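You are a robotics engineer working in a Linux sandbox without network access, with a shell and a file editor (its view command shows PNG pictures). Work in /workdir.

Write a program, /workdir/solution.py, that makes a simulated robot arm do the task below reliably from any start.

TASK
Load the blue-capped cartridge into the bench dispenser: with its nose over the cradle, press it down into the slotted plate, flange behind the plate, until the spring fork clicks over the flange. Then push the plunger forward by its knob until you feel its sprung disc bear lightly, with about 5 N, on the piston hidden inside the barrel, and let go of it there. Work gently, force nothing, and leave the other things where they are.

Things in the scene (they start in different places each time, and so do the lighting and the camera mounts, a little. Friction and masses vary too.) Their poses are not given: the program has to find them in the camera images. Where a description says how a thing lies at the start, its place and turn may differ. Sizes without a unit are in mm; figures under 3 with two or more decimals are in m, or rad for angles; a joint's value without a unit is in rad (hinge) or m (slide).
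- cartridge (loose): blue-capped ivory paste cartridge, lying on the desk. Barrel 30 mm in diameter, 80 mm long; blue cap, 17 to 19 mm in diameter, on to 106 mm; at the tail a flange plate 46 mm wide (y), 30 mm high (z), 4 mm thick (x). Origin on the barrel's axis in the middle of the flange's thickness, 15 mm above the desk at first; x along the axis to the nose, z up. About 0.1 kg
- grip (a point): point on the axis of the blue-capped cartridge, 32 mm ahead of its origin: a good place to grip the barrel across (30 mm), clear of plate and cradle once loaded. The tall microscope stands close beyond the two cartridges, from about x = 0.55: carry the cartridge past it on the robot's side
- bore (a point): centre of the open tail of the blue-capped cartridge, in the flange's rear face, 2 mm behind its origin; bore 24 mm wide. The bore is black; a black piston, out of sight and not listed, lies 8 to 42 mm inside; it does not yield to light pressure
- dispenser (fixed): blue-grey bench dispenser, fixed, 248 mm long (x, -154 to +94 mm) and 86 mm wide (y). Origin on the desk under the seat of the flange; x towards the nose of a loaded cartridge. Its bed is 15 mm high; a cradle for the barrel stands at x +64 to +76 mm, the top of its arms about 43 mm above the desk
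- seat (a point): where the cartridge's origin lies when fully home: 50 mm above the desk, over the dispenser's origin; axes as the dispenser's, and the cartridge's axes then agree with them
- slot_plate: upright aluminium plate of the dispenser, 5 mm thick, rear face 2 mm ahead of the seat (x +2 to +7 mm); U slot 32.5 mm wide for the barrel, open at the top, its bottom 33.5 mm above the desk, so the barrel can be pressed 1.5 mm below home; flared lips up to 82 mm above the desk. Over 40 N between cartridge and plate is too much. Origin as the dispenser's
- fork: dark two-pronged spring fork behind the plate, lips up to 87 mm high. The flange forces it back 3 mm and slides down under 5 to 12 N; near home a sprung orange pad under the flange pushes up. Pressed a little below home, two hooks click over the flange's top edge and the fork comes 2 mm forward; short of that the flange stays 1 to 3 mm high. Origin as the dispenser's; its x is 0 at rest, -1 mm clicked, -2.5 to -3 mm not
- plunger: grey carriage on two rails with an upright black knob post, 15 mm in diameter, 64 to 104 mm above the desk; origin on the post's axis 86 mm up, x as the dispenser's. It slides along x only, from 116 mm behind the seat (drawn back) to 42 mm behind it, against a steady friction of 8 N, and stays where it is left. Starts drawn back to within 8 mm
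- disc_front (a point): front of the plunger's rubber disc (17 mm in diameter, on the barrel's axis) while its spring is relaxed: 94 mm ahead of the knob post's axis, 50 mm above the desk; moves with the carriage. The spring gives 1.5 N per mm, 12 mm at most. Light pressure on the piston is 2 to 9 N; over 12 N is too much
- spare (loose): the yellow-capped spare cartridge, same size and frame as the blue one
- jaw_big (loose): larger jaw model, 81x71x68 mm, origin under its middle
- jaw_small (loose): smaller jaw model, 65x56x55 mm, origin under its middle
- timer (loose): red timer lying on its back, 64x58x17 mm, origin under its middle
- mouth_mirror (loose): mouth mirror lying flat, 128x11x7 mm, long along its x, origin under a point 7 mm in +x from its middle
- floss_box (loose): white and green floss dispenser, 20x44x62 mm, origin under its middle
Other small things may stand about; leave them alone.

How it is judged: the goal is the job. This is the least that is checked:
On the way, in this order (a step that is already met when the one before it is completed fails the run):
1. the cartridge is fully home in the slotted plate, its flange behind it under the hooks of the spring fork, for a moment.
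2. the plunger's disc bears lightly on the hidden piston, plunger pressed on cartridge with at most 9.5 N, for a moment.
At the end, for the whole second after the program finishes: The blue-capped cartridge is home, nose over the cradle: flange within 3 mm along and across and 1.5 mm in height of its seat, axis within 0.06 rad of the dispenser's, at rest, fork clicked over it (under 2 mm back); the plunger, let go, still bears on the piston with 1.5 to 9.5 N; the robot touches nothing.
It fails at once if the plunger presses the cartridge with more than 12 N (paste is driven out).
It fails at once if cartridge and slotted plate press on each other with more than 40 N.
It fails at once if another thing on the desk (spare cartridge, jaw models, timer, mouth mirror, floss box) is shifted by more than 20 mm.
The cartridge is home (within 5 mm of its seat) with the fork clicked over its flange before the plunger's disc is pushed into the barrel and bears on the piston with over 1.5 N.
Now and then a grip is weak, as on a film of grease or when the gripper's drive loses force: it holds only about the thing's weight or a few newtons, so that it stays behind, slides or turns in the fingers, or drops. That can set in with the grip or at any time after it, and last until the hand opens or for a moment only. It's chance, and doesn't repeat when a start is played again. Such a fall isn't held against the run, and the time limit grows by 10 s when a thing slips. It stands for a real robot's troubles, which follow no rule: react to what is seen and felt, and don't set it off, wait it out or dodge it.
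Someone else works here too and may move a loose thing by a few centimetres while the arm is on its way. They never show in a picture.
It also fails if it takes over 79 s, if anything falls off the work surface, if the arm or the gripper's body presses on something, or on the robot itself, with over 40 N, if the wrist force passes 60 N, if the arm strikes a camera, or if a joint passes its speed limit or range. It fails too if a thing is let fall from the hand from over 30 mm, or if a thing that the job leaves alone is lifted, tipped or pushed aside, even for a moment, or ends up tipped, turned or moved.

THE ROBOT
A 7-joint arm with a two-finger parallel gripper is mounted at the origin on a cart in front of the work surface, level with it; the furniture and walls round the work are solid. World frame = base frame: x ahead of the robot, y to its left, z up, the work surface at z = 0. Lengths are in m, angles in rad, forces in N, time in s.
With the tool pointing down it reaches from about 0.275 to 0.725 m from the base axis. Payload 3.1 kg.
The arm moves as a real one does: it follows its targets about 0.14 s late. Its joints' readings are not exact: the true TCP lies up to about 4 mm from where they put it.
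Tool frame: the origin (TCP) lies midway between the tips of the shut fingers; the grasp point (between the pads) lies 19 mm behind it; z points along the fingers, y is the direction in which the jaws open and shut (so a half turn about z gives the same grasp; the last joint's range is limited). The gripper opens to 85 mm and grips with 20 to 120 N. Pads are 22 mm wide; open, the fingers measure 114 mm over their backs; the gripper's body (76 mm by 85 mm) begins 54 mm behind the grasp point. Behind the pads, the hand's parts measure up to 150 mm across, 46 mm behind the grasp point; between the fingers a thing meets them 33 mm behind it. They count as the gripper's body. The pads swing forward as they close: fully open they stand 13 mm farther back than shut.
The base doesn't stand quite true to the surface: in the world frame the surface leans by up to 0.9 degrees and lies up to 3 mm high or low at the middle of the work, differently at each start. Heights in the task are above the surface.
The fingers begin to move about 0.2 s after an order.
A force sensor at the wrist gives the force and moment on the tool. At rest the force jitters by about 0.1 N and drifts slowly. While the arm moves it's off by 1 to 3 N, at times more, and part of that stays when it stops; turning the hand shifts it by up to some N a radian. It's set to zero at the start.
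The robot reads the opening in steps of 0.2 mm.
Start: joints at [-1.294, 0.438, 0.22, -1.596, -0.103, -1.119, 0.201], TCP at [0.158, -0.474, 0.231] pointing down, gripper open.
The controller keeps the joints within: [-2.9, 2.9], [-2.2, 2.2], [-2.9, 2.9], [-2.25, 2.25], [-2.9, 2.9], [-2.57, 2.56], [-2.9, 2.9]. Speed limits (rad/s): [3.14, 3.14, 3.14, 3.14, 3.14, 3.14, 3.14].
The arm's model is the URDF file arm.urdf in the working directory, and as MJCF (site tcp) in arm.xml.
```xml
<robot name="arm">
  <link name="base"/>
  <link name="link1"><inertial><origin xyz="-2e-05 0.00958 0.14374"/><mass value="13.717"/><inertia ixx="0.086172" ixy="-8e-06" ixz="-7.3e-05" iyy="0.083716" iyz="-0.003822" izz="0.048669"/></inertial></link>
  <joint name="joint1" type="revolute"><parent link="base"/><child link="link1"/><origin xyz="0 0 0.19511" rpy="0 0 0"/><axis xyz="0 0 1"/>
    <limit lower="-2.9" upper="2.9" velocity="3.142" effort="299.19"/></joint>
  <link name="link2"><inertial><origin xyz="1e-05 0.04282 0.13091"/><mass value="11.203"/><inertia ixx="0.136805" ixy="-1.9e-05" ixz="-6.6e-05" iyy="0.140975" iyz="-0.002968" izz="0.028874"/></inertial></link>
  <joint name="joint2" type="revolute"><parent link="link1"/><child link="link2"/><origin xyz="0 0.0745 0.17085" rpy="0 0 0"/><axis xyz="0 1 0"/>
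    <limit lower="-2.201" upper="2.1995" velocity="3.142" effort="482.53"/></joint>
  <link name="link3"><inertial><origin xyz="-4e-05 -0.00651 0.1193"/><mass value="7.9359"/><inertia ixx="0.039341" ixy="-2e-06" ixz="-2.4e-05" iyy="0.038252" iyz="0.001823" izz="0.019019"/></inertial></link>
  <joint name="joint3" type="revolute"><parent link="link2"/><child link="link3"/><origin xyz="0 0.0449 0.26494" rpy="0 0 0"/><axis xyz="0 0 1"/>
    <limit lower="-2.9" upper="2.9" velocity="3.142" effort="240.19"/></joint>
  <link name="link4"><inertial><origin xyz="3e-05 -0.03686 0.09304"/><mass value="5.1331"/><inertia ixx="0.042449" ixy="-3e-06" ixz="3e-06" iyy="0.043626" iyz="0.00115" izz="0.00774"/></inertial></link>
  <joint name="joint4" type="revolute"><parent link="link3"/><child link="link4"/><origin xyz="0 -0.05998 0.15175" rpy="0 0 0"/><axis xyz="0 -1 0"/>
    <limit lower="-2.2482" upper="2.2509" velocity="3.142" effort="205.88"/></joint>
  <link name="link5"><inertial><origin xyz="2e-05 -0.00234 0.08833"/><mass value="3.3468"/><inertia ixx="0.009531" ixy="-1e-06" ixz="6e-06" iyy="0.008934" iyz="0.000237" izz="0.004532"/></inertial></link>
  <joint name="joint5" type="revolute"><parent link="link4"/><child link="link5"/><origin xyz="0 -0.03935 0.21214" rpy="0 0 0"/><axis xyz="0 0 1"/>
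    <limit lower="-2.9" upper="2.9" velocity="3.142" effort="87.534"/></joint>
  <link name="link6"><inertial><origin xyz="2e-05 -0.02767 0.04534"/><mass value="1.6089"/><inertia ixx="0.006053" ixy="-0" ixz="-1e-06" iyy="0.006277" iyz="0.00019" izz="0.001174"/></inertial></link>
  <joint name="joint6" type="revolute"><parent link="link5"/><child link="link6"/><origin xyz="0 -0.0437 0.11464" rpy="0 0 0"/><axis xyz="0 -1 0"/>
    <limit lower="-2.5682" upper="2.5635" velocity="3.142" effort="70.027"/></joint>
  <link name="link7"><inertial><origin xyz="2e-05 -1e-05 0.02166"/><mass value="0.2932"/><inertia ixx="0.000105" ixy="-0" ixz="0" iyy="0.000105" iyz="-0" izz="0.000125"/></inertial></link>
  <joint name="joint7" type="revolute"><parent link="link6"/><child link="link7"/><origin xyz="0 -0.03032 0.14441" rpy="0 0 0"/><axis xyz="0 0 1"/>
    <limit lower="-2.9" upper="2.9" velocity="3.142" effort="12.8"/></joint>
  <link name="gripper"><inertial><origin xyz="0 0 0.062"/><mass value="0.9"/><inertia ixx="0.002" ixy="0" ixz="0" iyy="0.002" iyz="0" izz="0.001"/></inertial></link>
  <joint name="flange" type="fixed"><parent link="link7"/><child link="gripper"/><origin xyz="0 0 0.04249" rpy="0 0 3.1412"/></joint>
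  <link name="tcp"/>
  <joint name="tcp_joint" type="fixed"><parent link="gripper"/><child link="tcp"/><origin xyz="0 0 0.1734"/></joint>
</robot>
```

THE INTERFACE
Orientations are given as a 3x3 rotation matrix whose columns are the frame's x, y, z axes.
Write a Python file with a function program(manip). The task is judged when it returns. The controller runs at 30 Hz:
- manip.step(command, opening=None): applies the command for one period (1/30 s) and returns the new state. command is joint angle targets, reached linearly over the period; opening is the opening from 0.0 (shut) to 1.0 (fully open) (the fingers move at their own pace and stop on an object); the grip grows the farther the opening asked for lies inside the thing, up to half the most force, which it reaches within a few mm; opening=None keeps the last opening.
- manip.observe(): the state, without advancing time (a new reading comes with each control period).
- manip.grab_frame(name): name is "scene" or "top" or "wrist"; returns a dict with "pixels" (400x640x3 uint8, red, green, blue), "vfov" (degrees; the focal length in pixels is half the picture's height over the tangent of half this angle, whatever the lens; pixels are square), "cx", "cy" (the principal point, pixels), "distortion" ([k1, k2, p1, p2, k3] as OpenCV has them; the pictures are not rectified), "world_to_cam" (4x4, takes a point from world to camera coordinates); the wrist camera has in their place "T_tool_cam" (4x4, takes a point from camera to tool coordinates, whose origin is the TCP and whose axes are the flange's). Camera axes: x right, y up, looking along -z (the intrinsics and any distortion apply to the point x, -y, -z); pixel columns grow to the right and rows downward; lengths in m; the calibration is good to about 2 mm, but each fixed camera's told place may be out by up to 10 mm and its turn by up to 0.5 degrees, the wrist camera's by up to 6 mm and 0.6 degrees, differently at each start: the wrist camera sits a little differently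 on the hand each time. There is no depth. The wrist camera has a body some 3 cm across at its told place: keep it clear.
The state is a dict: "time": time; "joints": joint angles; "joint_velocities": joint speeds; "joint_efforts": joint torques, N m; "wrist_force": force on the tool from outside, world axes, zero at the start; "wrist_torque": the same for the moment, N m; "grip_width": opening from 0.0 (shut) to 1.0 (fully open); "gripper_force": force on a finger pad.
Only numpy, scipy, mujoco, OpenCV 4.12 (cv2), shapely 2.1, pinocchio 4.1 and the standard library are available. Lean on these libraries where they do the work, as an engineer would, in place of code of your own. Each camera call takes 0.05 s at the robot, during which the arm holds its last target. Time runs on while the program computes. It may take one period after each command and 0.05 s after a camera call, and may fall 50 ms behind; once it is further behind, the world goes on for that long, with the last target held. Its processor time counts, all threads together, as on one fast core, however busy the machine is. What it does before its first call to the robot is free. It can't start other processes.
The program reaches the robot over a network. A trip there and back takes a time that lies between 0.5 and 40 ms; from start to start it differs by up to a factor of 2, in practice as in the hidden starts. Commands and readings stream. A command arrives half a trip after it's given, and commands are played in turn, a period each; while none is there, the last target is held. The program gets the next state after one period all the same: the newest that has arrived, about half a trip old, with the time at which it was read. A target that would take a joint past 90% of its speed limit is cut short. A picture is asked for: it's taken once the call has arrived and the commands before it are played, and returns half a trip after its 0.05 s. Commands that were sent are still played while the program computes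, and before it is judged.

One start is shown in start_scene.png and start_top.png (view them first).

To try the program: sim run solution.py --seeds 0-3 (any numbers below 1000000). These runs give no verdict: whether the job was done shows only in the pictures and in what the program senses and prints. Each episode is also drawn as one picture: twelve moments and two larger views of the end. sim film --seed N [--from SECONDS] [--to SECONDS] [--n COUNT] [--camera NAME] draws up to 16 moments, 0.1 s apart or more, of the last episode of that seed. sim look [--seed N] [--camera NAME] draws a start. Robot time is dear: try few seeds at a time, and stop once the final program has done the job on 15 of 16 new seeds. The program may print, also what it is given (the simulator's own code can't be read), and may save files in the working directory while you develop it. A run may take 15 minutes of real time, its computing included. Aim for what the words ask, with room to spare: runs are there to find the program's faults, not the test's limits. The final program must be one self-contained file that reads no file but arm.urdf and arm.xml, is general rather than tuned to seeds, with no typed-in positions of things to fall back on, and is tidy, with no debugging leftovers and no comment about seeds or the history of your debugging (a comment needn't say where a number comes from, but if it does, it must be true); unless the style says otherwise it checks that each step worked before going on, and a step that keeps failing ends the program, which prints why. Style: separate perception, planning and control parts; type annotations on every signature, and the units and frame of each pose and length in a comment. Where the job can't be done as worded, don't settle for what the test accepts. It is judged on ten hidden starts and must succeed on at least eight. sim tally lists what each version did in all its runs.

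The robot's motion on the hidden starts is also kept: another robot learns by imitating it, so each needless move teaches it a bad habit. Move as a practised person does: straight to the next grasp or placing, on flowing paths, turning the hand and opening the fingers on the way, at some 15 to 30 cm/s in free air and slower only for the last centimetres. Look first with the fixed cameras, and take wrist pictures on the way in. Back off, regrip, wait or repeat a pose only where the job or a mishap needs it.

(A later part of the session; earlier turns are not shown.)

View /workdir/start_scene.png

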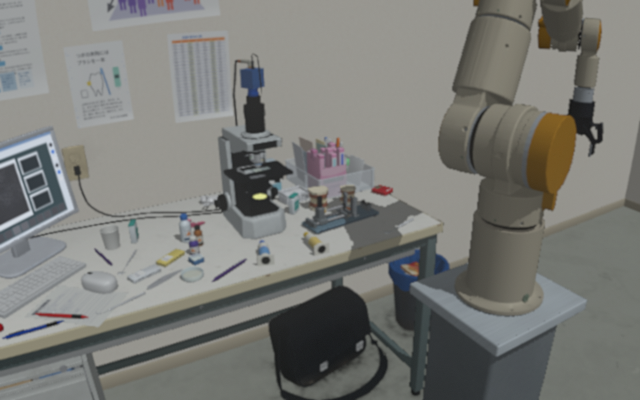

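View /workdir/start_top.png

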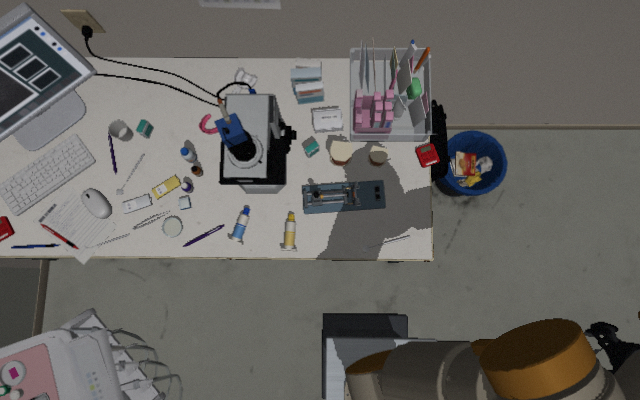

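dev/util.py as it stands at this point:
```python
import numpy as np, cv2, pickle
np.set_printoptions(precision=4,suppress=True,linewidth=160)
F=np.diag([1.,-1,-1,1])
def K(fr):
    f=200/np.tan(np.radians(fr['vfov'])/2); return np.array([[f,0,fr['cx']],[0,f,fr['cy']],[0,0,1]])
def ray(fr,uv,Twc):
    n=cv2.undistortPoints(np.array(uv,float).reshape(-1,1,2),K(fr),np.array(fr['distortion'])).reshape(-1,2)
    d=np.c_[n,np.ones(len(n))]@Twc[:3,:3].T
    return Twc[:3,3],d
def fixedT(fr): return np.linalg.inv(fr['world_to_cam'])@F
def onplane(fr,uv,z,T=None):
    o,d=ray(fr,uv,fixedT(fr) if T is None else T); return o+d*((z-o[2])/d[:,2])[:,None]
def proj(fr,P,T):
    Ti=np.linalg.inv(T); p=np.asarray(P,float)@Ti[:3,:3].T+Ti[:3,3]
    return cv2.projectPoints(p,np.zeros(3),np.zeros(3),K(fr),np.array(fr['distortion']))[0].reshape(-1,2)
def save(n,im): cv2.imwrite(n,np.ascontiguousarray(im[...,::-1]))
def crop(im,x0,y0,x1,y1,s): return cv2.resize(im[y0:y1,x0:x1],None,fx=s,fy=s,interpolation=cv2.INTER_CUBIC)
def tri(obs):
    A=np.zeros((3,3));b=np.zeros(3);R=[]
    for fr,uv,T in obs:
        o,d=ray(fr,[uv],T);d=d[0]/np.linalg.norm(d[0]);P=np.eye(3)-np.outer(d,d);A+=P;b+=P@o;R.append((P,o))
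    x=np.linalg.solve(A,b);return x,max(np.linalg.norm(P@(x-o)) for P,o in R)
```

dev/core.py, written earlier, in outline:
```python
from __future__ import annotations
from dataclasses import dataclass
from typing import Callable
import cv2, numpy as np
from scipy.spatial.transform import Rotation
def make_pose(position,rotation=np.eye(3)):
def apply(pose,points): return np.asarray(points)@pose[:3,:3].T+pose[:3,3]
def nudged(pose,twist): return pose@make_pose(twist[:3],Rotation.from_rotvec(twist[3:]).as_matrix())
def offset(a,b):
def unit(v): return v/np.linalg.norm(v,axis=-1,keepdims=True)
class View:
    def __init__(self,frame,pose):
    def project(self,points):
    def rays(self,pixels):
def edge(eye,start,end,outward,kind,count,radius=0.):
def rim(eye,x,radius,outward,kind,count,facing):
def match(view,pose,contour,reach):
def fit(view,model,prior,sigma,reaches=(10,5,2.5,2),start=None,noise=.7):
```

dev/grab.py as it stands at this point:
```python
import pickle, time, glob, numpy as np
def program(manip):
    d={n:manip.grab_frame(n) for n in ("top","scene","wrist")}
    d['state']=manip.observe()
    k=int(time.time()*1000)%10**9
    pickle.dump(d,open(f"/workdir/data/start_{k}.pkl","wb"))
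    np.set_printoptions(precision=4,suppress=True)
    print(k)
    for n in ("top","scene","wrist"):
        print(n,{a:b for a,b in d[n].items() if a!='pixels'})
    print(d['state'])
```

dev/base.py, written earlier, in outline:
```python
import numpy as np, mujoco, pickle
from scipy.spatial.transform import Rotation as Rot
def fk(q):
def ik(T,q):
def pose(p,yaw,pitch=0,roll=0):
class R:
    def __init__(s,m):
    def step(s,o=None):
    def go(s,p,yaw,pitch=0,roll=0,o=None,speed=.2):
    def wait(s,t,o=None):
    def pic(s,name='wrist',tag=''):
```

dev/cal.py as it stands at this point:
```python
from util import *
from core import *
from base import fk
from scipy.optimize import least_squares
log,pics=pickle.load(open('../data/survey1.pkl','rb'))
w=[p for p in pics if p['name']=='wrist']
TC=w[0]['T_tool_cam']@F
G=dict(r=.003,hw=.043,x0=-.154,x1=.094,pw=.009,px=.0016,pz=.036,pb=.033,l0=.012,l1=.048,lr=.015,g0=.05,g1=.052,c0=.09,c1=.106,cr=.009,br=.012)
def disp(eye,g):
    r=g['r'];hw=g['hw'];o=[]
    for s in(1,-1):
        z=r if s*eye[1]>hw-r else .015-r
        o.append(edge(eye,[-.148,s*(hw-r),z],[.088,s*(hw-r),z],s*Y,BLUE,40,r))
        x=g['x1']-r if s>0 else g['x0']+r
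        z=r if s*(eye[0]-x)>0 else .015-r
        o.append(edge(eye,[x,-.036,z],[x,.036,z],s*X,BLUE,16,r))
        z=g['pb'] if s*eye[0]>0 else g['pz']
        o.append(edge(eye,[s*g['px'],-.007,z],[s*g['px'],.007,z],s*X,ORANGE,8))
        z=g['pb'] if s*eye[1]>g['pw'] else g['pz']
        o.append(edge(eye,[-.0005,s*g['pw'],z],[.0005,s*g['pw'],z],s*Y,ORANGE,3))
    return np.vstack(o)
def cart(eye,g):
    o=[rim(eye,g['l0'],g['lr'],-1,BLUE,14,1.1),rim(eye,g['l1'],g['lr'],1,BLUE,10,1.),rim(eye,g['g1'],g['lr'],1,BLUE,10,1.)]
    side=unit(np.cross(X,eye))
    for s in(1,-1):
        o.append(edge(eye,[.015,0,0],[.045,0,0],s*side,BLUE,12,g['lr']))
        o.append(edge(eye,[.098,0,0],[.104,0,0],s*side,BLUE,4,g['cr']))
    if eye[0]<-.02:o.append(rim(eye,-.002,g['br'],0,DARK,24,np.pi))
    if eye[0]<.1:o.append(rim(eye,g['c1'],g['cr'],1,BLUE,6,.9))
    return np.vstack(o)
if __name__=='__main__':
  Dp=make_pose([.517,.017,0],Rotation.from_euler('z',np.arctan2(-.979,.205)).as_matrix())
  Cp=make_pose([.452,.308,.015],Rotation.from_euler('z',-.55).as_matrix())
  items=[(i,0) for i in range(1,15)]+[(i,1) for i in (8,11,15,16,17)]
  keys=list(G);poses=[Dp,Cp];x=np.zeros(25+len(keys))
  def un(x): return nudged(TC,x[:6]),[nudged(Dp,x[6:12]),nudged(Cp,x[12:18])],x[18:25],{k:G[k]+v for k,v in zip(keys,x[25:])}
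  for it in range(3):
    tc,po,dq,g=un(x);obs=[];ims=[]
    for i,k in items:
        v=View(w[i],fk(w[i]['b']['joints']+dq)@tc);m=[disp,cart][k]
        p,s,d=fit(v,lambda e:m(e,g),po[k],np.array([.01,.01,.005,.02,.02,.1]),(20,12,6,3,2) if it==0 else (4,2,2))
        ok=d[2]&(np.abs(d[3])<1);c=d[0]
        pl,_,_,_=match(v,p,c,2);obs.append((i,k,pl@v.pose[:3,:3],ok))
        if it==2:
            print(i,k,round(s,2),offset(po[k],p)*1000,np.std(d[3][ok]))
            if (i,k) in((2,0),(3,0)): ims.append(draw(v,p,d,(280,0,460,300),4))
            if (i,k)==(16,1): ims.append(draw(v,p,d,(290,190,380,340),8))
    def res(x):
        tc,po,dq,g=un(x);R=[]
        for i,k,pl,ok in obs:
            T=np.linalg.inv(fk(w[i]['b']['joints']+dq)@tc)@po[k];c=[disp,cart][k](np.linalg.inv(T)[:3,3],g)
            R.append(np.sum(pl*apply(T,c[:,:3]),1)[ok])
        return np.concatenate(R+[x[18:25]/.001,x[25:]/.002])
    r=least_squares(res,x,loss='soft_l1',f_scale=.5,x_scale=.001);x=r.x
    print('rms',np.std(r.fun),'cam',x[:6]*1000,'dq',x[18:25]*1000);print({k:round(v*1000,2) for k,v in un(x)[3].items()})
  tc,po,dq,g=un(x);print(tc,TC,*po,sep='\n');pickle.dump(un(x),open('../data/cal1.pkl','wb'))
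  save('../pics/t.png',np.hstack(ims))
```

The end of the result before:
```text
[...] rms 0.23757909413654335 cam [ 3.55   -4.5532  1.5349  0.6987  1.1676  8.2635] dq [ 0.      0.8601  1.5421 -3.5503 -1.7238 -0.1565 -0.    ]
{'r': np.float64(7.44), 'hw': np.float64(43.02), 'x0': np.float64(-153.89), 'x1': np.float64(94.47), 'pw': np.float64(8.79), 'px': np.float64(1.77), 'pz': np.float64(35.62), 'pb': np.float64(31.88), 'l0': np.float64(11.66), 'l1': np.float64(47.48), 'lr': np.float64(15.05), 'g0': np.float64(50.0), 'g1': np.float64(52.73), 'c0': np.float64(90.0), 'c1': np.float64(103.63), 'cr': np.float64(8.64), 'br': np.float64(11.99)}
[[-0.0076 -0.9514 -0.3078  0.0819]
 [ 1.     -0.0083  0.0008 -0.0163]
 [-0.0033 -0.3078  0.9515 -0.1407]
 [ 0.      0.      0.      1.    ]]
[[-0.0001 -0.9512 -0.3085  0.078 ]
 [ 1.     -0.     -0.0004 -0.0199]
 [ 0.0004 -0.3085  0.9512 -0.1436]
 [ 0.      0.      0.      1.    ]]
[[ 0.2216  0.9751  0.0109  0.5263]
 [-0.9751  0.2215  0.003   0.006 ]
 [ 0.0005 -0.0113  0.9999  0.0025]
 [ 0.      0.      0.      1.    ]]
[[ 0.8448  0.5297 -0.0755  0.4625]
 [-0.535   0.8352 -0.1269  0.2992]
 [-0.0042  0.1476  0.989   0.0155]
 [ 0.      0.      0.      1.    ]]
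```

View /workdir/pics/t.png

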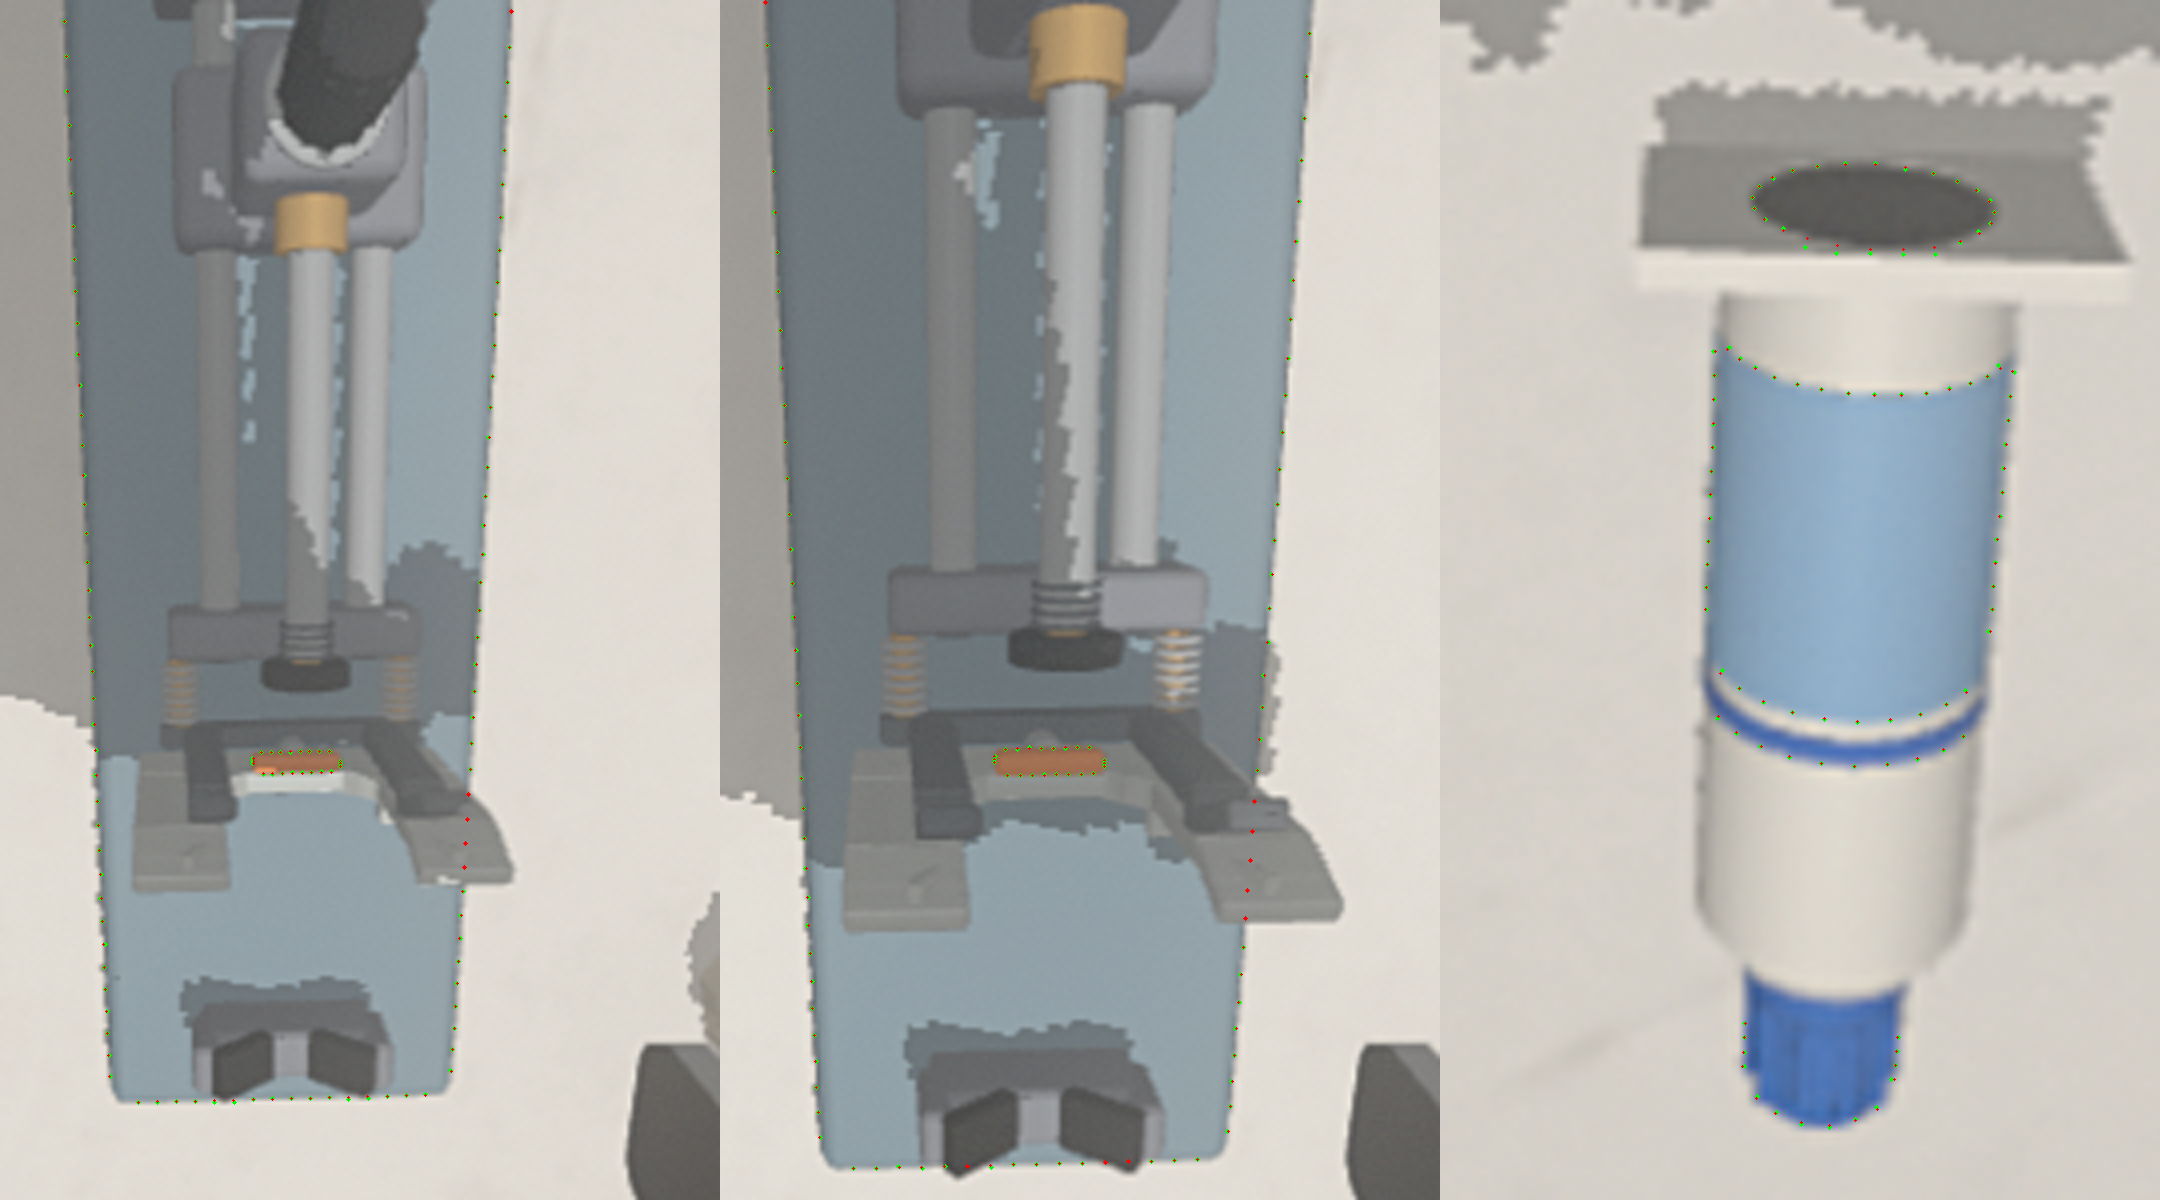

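```bash
cd /workdir/dev; cat > fing.py <<'E'
from util import *
from core import *
import glob
from scipy.optimize import least_squares
log,pics=pickle.load(open('../data/survey1.pkl','rb'))
w=[p for p in pics if p['name']=='wrist'];TC=w[0]['T_tool_cam']@F
tc=pickle.load(open('../data/cal1.pkl','rb'))[0]
def pads(eye,g=(.0425,.011,-.013,.007,-.011)):
    yi,xh,zt,th,xf=g;o=[]
    for s in(1,-1):
        o+=[edge(eye,[xh,s*(yi+.0015),zt],[xh,s*(yi+.0055),zt],Z,DARK,6),
            edge(eye,[xh-.003,s*yi,zt],[-.008,s*yi,zt],Z,DARK,8),
            edge(eye,[xf,s*yi,zt-.005],[xf,s*yi,zt-.03],-X,DARK,8),
            edge(eye,[xh,s*(yi+th),zt-.0015],[xh,s*(yi+th),zt-.005],s*Y,DARK,3)]
    return np.vstack(o)
ims=[]
for i in (2,3):
    v=View(w[i],tc);c=pads(tc[:3,3]);pl,seen,ins,found=match(v,np.eye(4),c,4)
    ims.append(np.hstack([draw(v,np.eye(4),(c,found,seen,0),b,8) for b in((225,250,295,340),(425,250,495,340))]))
    def res(g): return np.sum(pl*(pads(tc[:3,3],g)[:,:3]-tc[:3,3]),1)[seen]
    r=least_squares(res,[.0425,.011,-.013,.007,-.011],loss='soft_l1',f_scale=.3,x_scale=.001);print(r.x*1000,r.fun.round(1))
save('../pics/t.png',np.vstack(ims))
for fr in w+[pickle.load(open(f,'rb'))['wrist'] for f in glob.glob('../data/start*')]:
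    v=View(fr,TC);p,s,d=fit(v,pads,np.eye(4),np.array([.004]*3+[.004]*3),(16,10,5,2.5,2))
    print(round(s,2),offset(TC,np.linalg.inv(p)@TC)*1000,(np.linalg.inv(p)@TC@np.linalg.inv(tc))[:3,3]*1000)
E
python3 fing.py
```

View /workdir/pics/t.png

```text
[ 43.3448   8.3738 -10.8767   7.5127 -11.9683] [ 0.4  0.5  0.5  0.5  0.4  0.4  0.4 -0.   0.1 -0.1 -0.  -0.   0.   0.3  0.   0.1 -0.4 -5.3  0.1 -0.1 -0.8  0.   1.1 -0.3 -4.1 -0.3 -0.3 -0.3 -0.4 -0.4 -0.5
 -0.2 -0.3 -0.4 -0.3 -0.1 -0.2 -0.2  0.   0.2  0.2  0.3  0.3  0.5  0.5  0.3  0.6  0.  -0.1]
[ 43.301    8.4447 -10.994    7.5322 -11.7418] [ 0.4  0.5  0.5  0.5  0.4  0.4  0.4 -0.   0.1 -0.1 -0.  -0.   0.   0.3 -0.2 -0.1  0.1 -0.  -0.1 -0.2 -0.  -0.2  1.  -1.1 -1.4 -0.3 -0.3 -0.3 -0.4 -0.4 -0.4
 -0.2 -0.2 -0.3 -0.3 -0.1 -0.1 -0.2  0.1  0.1  0.2  0.2  0.2  0.3  0.3  0.4  0.7  0.  -0.1]
0.52 [ 3.474  -5.203   4.0521  0.4602  0.9789  3.5375] [-0.1192  0.0561  2.6021]
0.7 [ 3.8944 -5.6196  2.1883  0.3156  0.2558  2.4597] [0.845  0.3993 0.9629]
0.7 [ 3.9609 -5.6873  1.8449  0.112  -0.2222  2.2009] [0.9883 0.3988 0.6492]
0.66 [ 3.3361 -5.247   3.9889  0.2778  0.473   2.6484] [-0.072  -0.1316  2.5531]
0.72 [ 4.0042 -5.7137  1.8001  0.0539 -0.4346  2.0933] [1.0198 0.4121 0.6139]
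0.66 [ 3.2107 -5.1567  4.2141  0.6804  0.9552  2.709 ] [-0.1693 -0.1824  2.7645]
0.6 [ 3.2237 -5.1527  4.1336  0.5954  0.755   2.3111] [-0.155  -0.1875  2.6848]
0.64 [ 3.2398 -5.1919  4.0978  0.6433  0.9896  2.86  ] [-0.1074 -0.153   2.6603]
0.62 [ 3.2498 -5.1421  4.1021  0.641   0.8071  2.4394] [-0.1507 -0.1575  2.6539]
0.44 [ 3.5722 -4.209   2.4138  0.5675 -0.2409 -1.1451] [-0.477   0.1222  0.7888]
0.58 [ 3.3861 -5.2291  4.1433  0.5271  1.0075  3.5061] [-0.1124 -0.0262  2.7021]
0.6 [ 3.608  -3.7828  2.0308  0.597   0.4594  0.8507] [-0.7878  0.2009  0.2743]
0.62 [ 3.2511 -5.1422  4.1077  0.5903  0.8644  2.7299] [-0.1637 -0.1571  2.6527]
0.56 [ 3.3487 -5.2222  3.7483  0.4567  0.8972  3.3308] [-0.0048 -0.0749  2.321 ]
0.68 [ 3.2763 -4.9986  4.3818  0.7671  1.5101  4.543 ] [-0.3852 -0.0918  2.8642]
0.52 [ 3.6638 -3.9277  2.2147  0.4965 -0.0499  1.4586] [-0.733   0.1546  0.4907]
0.52 [ 3.2816 -5.2021  4.0535  0.5166  0.7572  2.6564] [-0.0998 -0.1412  2.6157]
0.6 [ 3.2611 -5.1884  4.0937  0.5595  0.8101  2.6907] [-0.1194 -0.1545  2.6522]
0.08 [-2.6177 -8.0867 -7.8331 -0.2414  0.4205  0.4374] [ 6.2379 -6.013  -7.8492]
0.04 [-0.1828  5.2659  1.7081  0.1794 -0.0324  0.1098] [-9.3449 -3.6426 -2.8478]
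0.02 [ 6.714  -3.8303 -1.2311 -0.1721 -0.1987 -0.3205] [ 0.1699  3.2438 -2.8594]
0.52 [ 3.4723 -5.2032  4.0532  0.4639  0.9848  3.5474] [-0.1189  0.0551  2.6034]
0.6 [-2.4565 -6.2501  4.0416  0.2404  0.5769  2.9722] [ 0.8569 -5.9189  2.9042]
```

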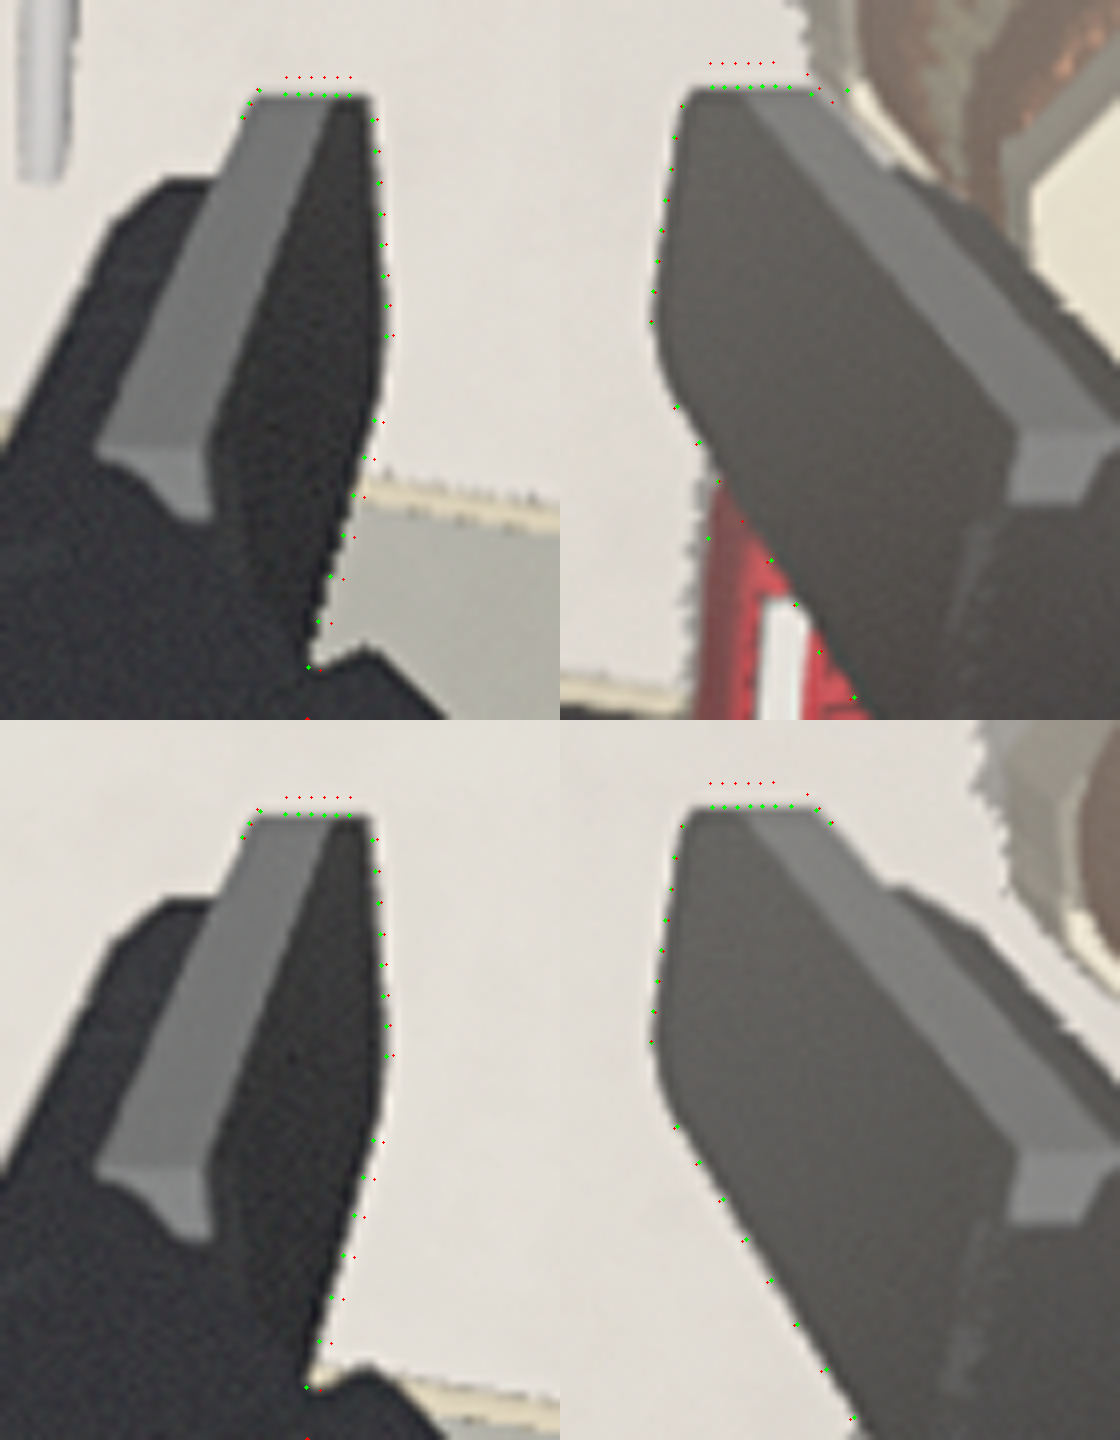

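```bash
cd /workdir/dev; cat > fing.py <<'E'
from util import *
from core import *
import glob
from scipy.optimize import least_squares
log,pics=pickle.load(open('../data/survey1.pkl','rb'))
w=[p for p in pics if p['name']=='wrist'];TC=w[0]['T_tool_cam']@F
tc=pickle.load(open('../data/cal1.pkl','rb'))[0]
def pads(eye,g):
    yi,xh,xf,y2,dy=g;o=[];zt=-.013
    for s in(1,-1):
        o+=[edge(eye,[xh,s*(yi+.0015)+dy,zt],[xh,s*(yi+.0055)+dy,zt],Z,DARK,8),
            edge(eye,[.008,s*yi+dy,zt],[-.006,s*yi+dy,zt],Z,DARK,10),
            edge(eye,[xf,s*y2+dy,zt-.005],[xf,s*y2+dy,zt-.025],-X,DARK,10)]
    return np.vstack(o)
g0=[.0427,.0095,-.011,.0427,0]
v=View(w[3],tc);pl,seen,ins,found=match(v,np.eye(4),pads(tc[:3,3],g0),4)
def res(g): return np.r_[np.sum(pl*(pads(tc[:3,3],g)[:,:3]-tc[:3,3]),1)[seen],(g[3]-g[0])/1e-5]
r=least_squares(res,g0,loss='soft_l1',f_scale=.3,x_scale=.001);print(r.x*1000,r.fun.round(1));g=r.x.copy();g[4]=0
for fr in w[:18]+[pickle.load(open(f,'rb'))['wrist'] for f in glob.glob('../data/start*')]:
    v=View(fr,TC);p,s,d=fit(v,lambda e:pads(e,g),np.eye(4),np.array([.004]*3+[.002,.002,.005]),(20,12,6,3,2),noise=.4)
    print(round(s,2),offset(TC,np.linalg.inv(p)@TC)*1000,(np.linalg.inv(p)@TC@np.linalg.inv(tc))[:3,3]*1000)
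E
python3 fing.py
```

```text
[ 42.6051   9.5634 -10.2077  42.6053  -0.2705] [ 0.4  0.4  0.4  0.4  0.4  0.4  0.4  0.4  0.5  0.1  0.1  0.1 -0.   0.1  0.  -0.   0.1  0.1 -0.1 -0.1 -0.  -0.  -0.2 -0.  -0.  -0.  -0.2 -0.1 -0.3 -0.3 -0.3
 -0.4 -0.5 -0.5 -0.5 -0.5 -0.2 -0.2 -0.3 -0.3 -0.2 -0.2 -0.1 -0.1 -0.2 -0.2  0.1  0.1  0.2  0.1  0.1  0.1  0.2  0.2  0.3  0.3  0. ]
1.0 [ 3.963  -4.4976  1.7714  0.3813 -0.7403  5.2963] [-0.1332  0.2117  0.2268]
0.95 [ 3.854  -4.5137  1.5647  0.369  -0.4232  3.9658] [-0.0338  0.1992  0.0359]
0.96 [ 3.911  -4.5622  1.4424  0.1886 -0.874   3.9336] [ 0.023   0.1855 -0.0731]
1.0 [ 3.829  -4.5149  1.506   0.3646 -0.4017  4.0523] [-0.0165  0.1746 -0.0207]
0.96 [ 3.9007 -4.5541  1.4519  0.232  -0.8202  3.9288] [ 0.0189  0.184  -0.0638]
1.0 [ 3.8345 -4.5144  1.5095  0.3907 -0.4161  4.0836] [-0.0148  0.1768 -0.0154]
0.98 [ 3.8616 -4.5077  1.4244  0.3409 -0.7877  3.7892] [ 0.0008  0.1549 -0.0952]
1.0 [ 3.8878 -4.4943  1.5695  0.4555 -0.6586  4.3508] [-0.0486  0.1822  0.0433]
1.0 [ 3.7556 -4.5065  1.4011  0.4532 -0.2451  3.953 ] [ 0.0227  0.1297 -0.1179]
0.89 [ 3.8313 -4.4669  1.5793  0.4215 -0.7275  3.991 ] [-0.0772  0.1272  0.0443]
1.0 [ 3.9349 -4.5404  1.7225  0.3648 -0.7086  5.332 ] [-0.0802  0.1874  0.1915]
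0.93 [ 3.8003 -4.5103  1.4846  0.2778 -0.3145  3.952 ] [-0.0245  0.1632 -0.0505]
1.0 [ 3.8152 -4.4681  1.5557  0.436  -0.3381  4.1888] [-0.068   0.1662  0.0163]
1.0 [ 3.9024 -4.4866  1.5981  0.3741 -0.7716  4.6369] [-0.0812  0.1689  0.0618]
1.0 [ 4.0348 -4.4773  1.5625  0.1748 -0.9818  5.883 ] [-0.1273  0.2248  0.0058]
0.64 [ 3.5489 -4.3973  2.572   0.062  -0.6148  1.6104] [-0.4627 -0.0555  0.9478]
1.0 [ 3.8338 -4.4498  1.6068  0.5787 -0.4065  4.6085] [-0.0879  0.1595  0.0699]
1.0 [ 3.8249 -4.499   1.5105  0.468  -0.3526  4.1466] [-0.0196  0.1752 -0.0142]
1.0 [ 3.9623 -4.4985  1.7709  0.3787 -0.7476  5.2754] [-0.1323  0.2106  0.2267]
1.0 [-2.2214 -5.4805  2.0304  0.3286  0.3748  4.7448] [ 0.7289 -5.7763  0.7552]
```

```bash
cd /workdir; sed -i '/for n in ("top","scene","wrist"):$/,$d' dev/grab.py; sim run dev/grab.py --seeds 2-13 | grep -A0 -E '^ +[0-9]+$|^seed' | paste - - | head -20; cd dev; python3 - <<'E'
from util import *
from core import *
import glob
ims=[]
for f in sorted(glob.glob('../data/start*')):
    d=pickle.load(open(f,'rb'));v=View(d['top'],fixedT(d['top']))
    gx,gy=np.meshgrid(np.arange(.72,.33,-.0015),np.arange(.52,-.2,-.0015),indexing='ij')
    uv=v.project(np.c_[gx.ravel(),gy.ravel(),np.full(gx.size,.015)]).reshape(*gx.shape,2).astype(np.float32)
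    im=cv2.remap(d['top']['pixels'],uv,None,cv2.INTER_CUBIC)
    cv2.line(im,(0,113),(480,113),(255,0,0));cv2.line(im,(int(.26/.0015),0),(int(.26/.0015),260),(255,0,0))
    cv2.putText(im,f[-10:-4],(5,250),0,.5,(255,255,0));ims.append(im)
ims.append(ims[0]*0)
save('../pics/t.png',np.vstack([np.hstack(ims[i:i+3]) for i in range(0,15,3)]))
E
```

View /workdir/pics/t.png

```text
seed 2: ran (1.52 s)	--
    216103314	seed 3: ran (1.59 s, 0.06 s of it while the program computed)
--	    216102636
seed 4: ran (1.52 s)	--
    216105976	seed 5: ran (1.54 s)
--	    216106649
seed 6: ran (1.51 s)	--
    216113328	seed 7: ran (1.52 s)
--	    216121281
seed 8: ran (1.52 s)	--
    216127830	seed 9: ran (1.5 s)
--	    216128664
seed 10: ran (1.51 s)	--
    216134673	seed 11: ran (1.52 s)
--	    216135945
seed 12: ran (1.51 s)	--
    216141450	seed 13: ran (1.54 s)
--	    216141900
```

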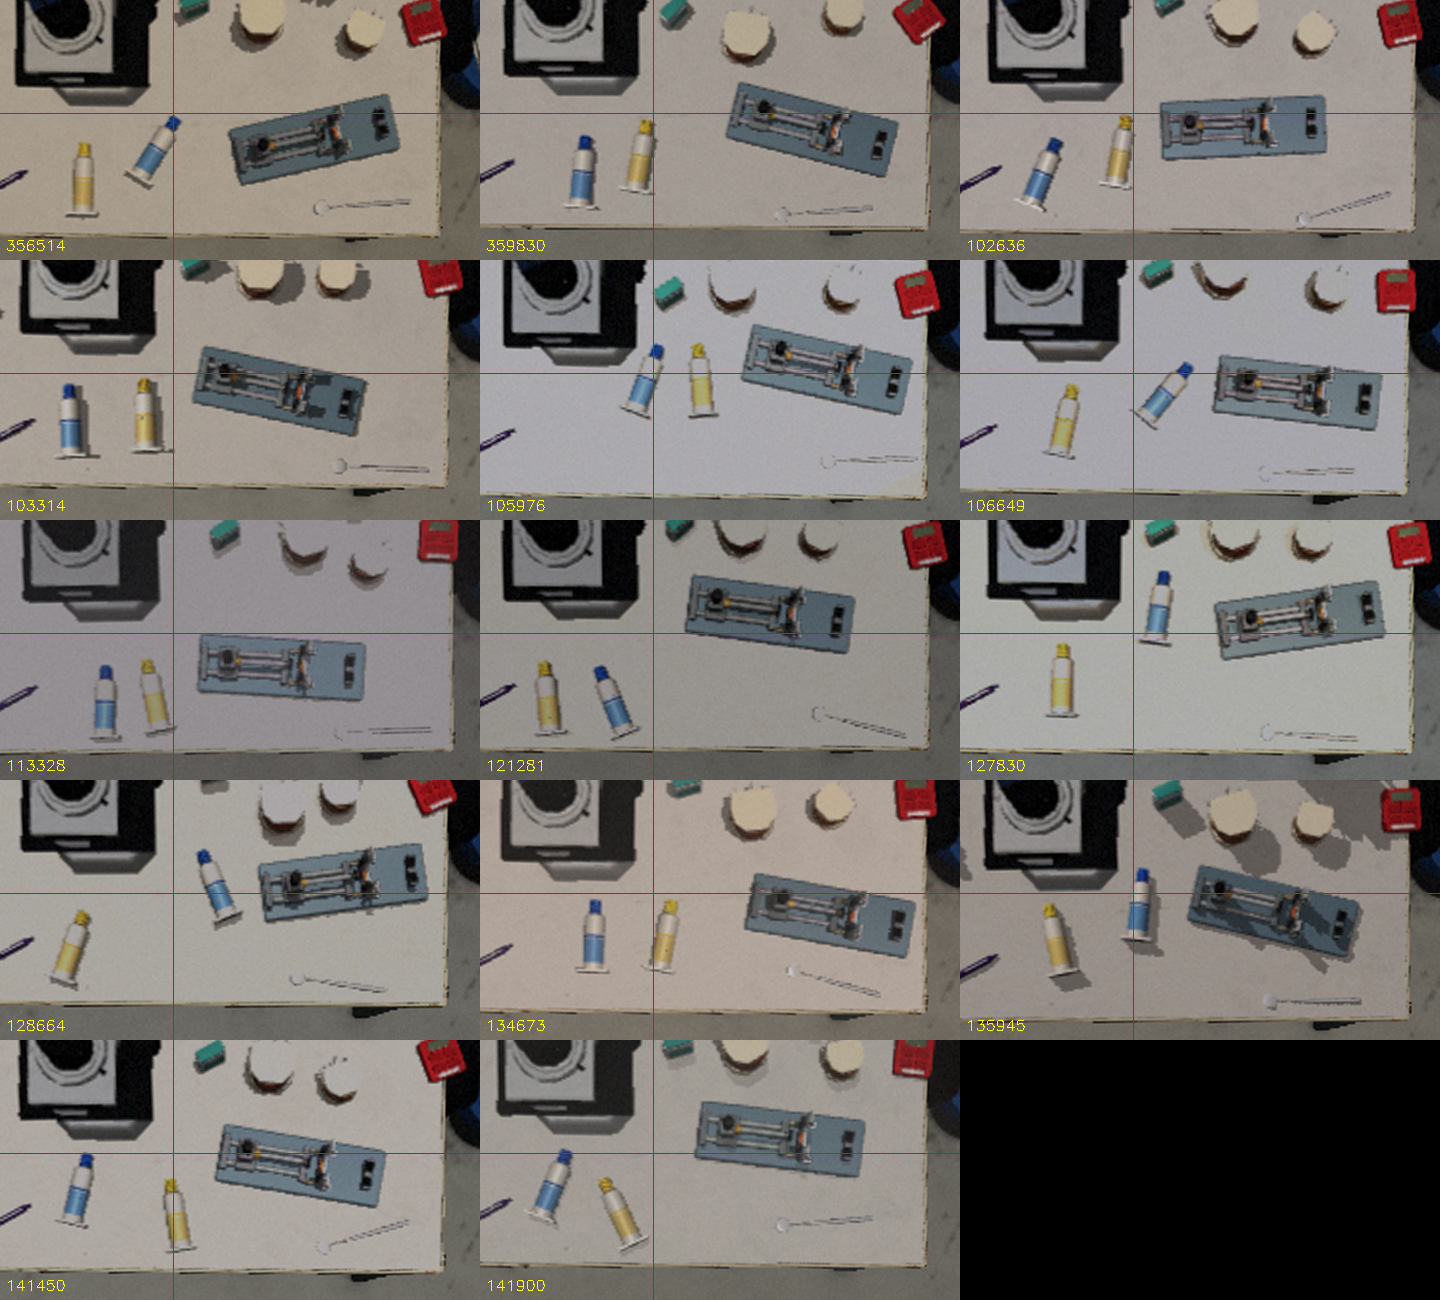

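```bash
cd /workdir/dev; python3 - <<'E'
from util import *
from core import *
from base import fk
import glob
ims=[]
for f in sorted(glob.glob('../data/start*')):
    d=pickle.load(open(f,'rb'));im=d['top']['pixels'].astype(np.float32)
    im=cv2.GaussianBlur(im,(3,3),0)
    b=np.log((im[...,2]+8)/(im[...,0]+8));l=im.mean(2);br=l>np.percentile(l,80);b-=np.median(b[br]);L=np.median(l[br])
    c=b[150:260,210:440];o=np.zeros(c.shape+(3,),np.uint8)
    for t,col in((.12,(60,60,60)),(.2,(0,120,0)),(.35,(0,255,0)),(.5,(255,255,0)),(.75,(255,0,0)),(1.1,(255,255,255))):o[c>t]=col
    o[(l/L)[150:260,210:440]<.3]=(0,0,255)
    ims.append(cv2.resize(o,None,fx=2,fy=2,interpolation=0));print(round(L),np.percentile(l[170:185,225:280],10)/L,end='; ')
ims.append(ims[0]*0)
save('../pics/t.png',np.vstack([np.hstack(ims[i:i+3]) for i in range(0,15,3)]))
ims=[]
for f in sorted(glob.glob('../data/start*'))[:6]:
    d=pickle.load(open(f,'rb'));v=View(d['scene'],fixedT(d['scene']));T=fk(d['state']['joints'])
    im=crop(d['scene']['pixels'],500,0,640,190,4);eye=v.pose[:3,3];s=unit(np.cross(T[:3,3]-eye,Z))
    for h in np.arange(0,.45,.05):
        for r in(-.05,0,.05):
            p=(v.project([T[:3,3]+h*Z+r*s])[0]-[500,0]+.5)*4;cv2.circle(im,(int(p[0]),int(p[1])),2,(255,0,0),-1)
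    ims.append(im)
save('../pics/s.png',np.hstack(ims[:3]));print(T)
E
```

View /workdir/pics/t.png

View /workdir/pics/s.png

```text
152 0.05605688; 153 0.059416734; 156 0.059572764; 159 0.053342074; 170 0.041866176; 166 0.04585427; 144 0.19913381; 145 0.039098606; 169 0.04677379; 164 0.04670994; 161 0.2005936; 145 0.052991945; 166 0.047089815; 154 0.197404; [[ 0.316  -0.9488 -0.0035  0.1569]
 [-0.9487 -0.316   0.0129 -0.4705]
 [-0.0133 -0.0007 -0.9999  0.2258]
 [ 0.      0.      0.      1.    ]]
```

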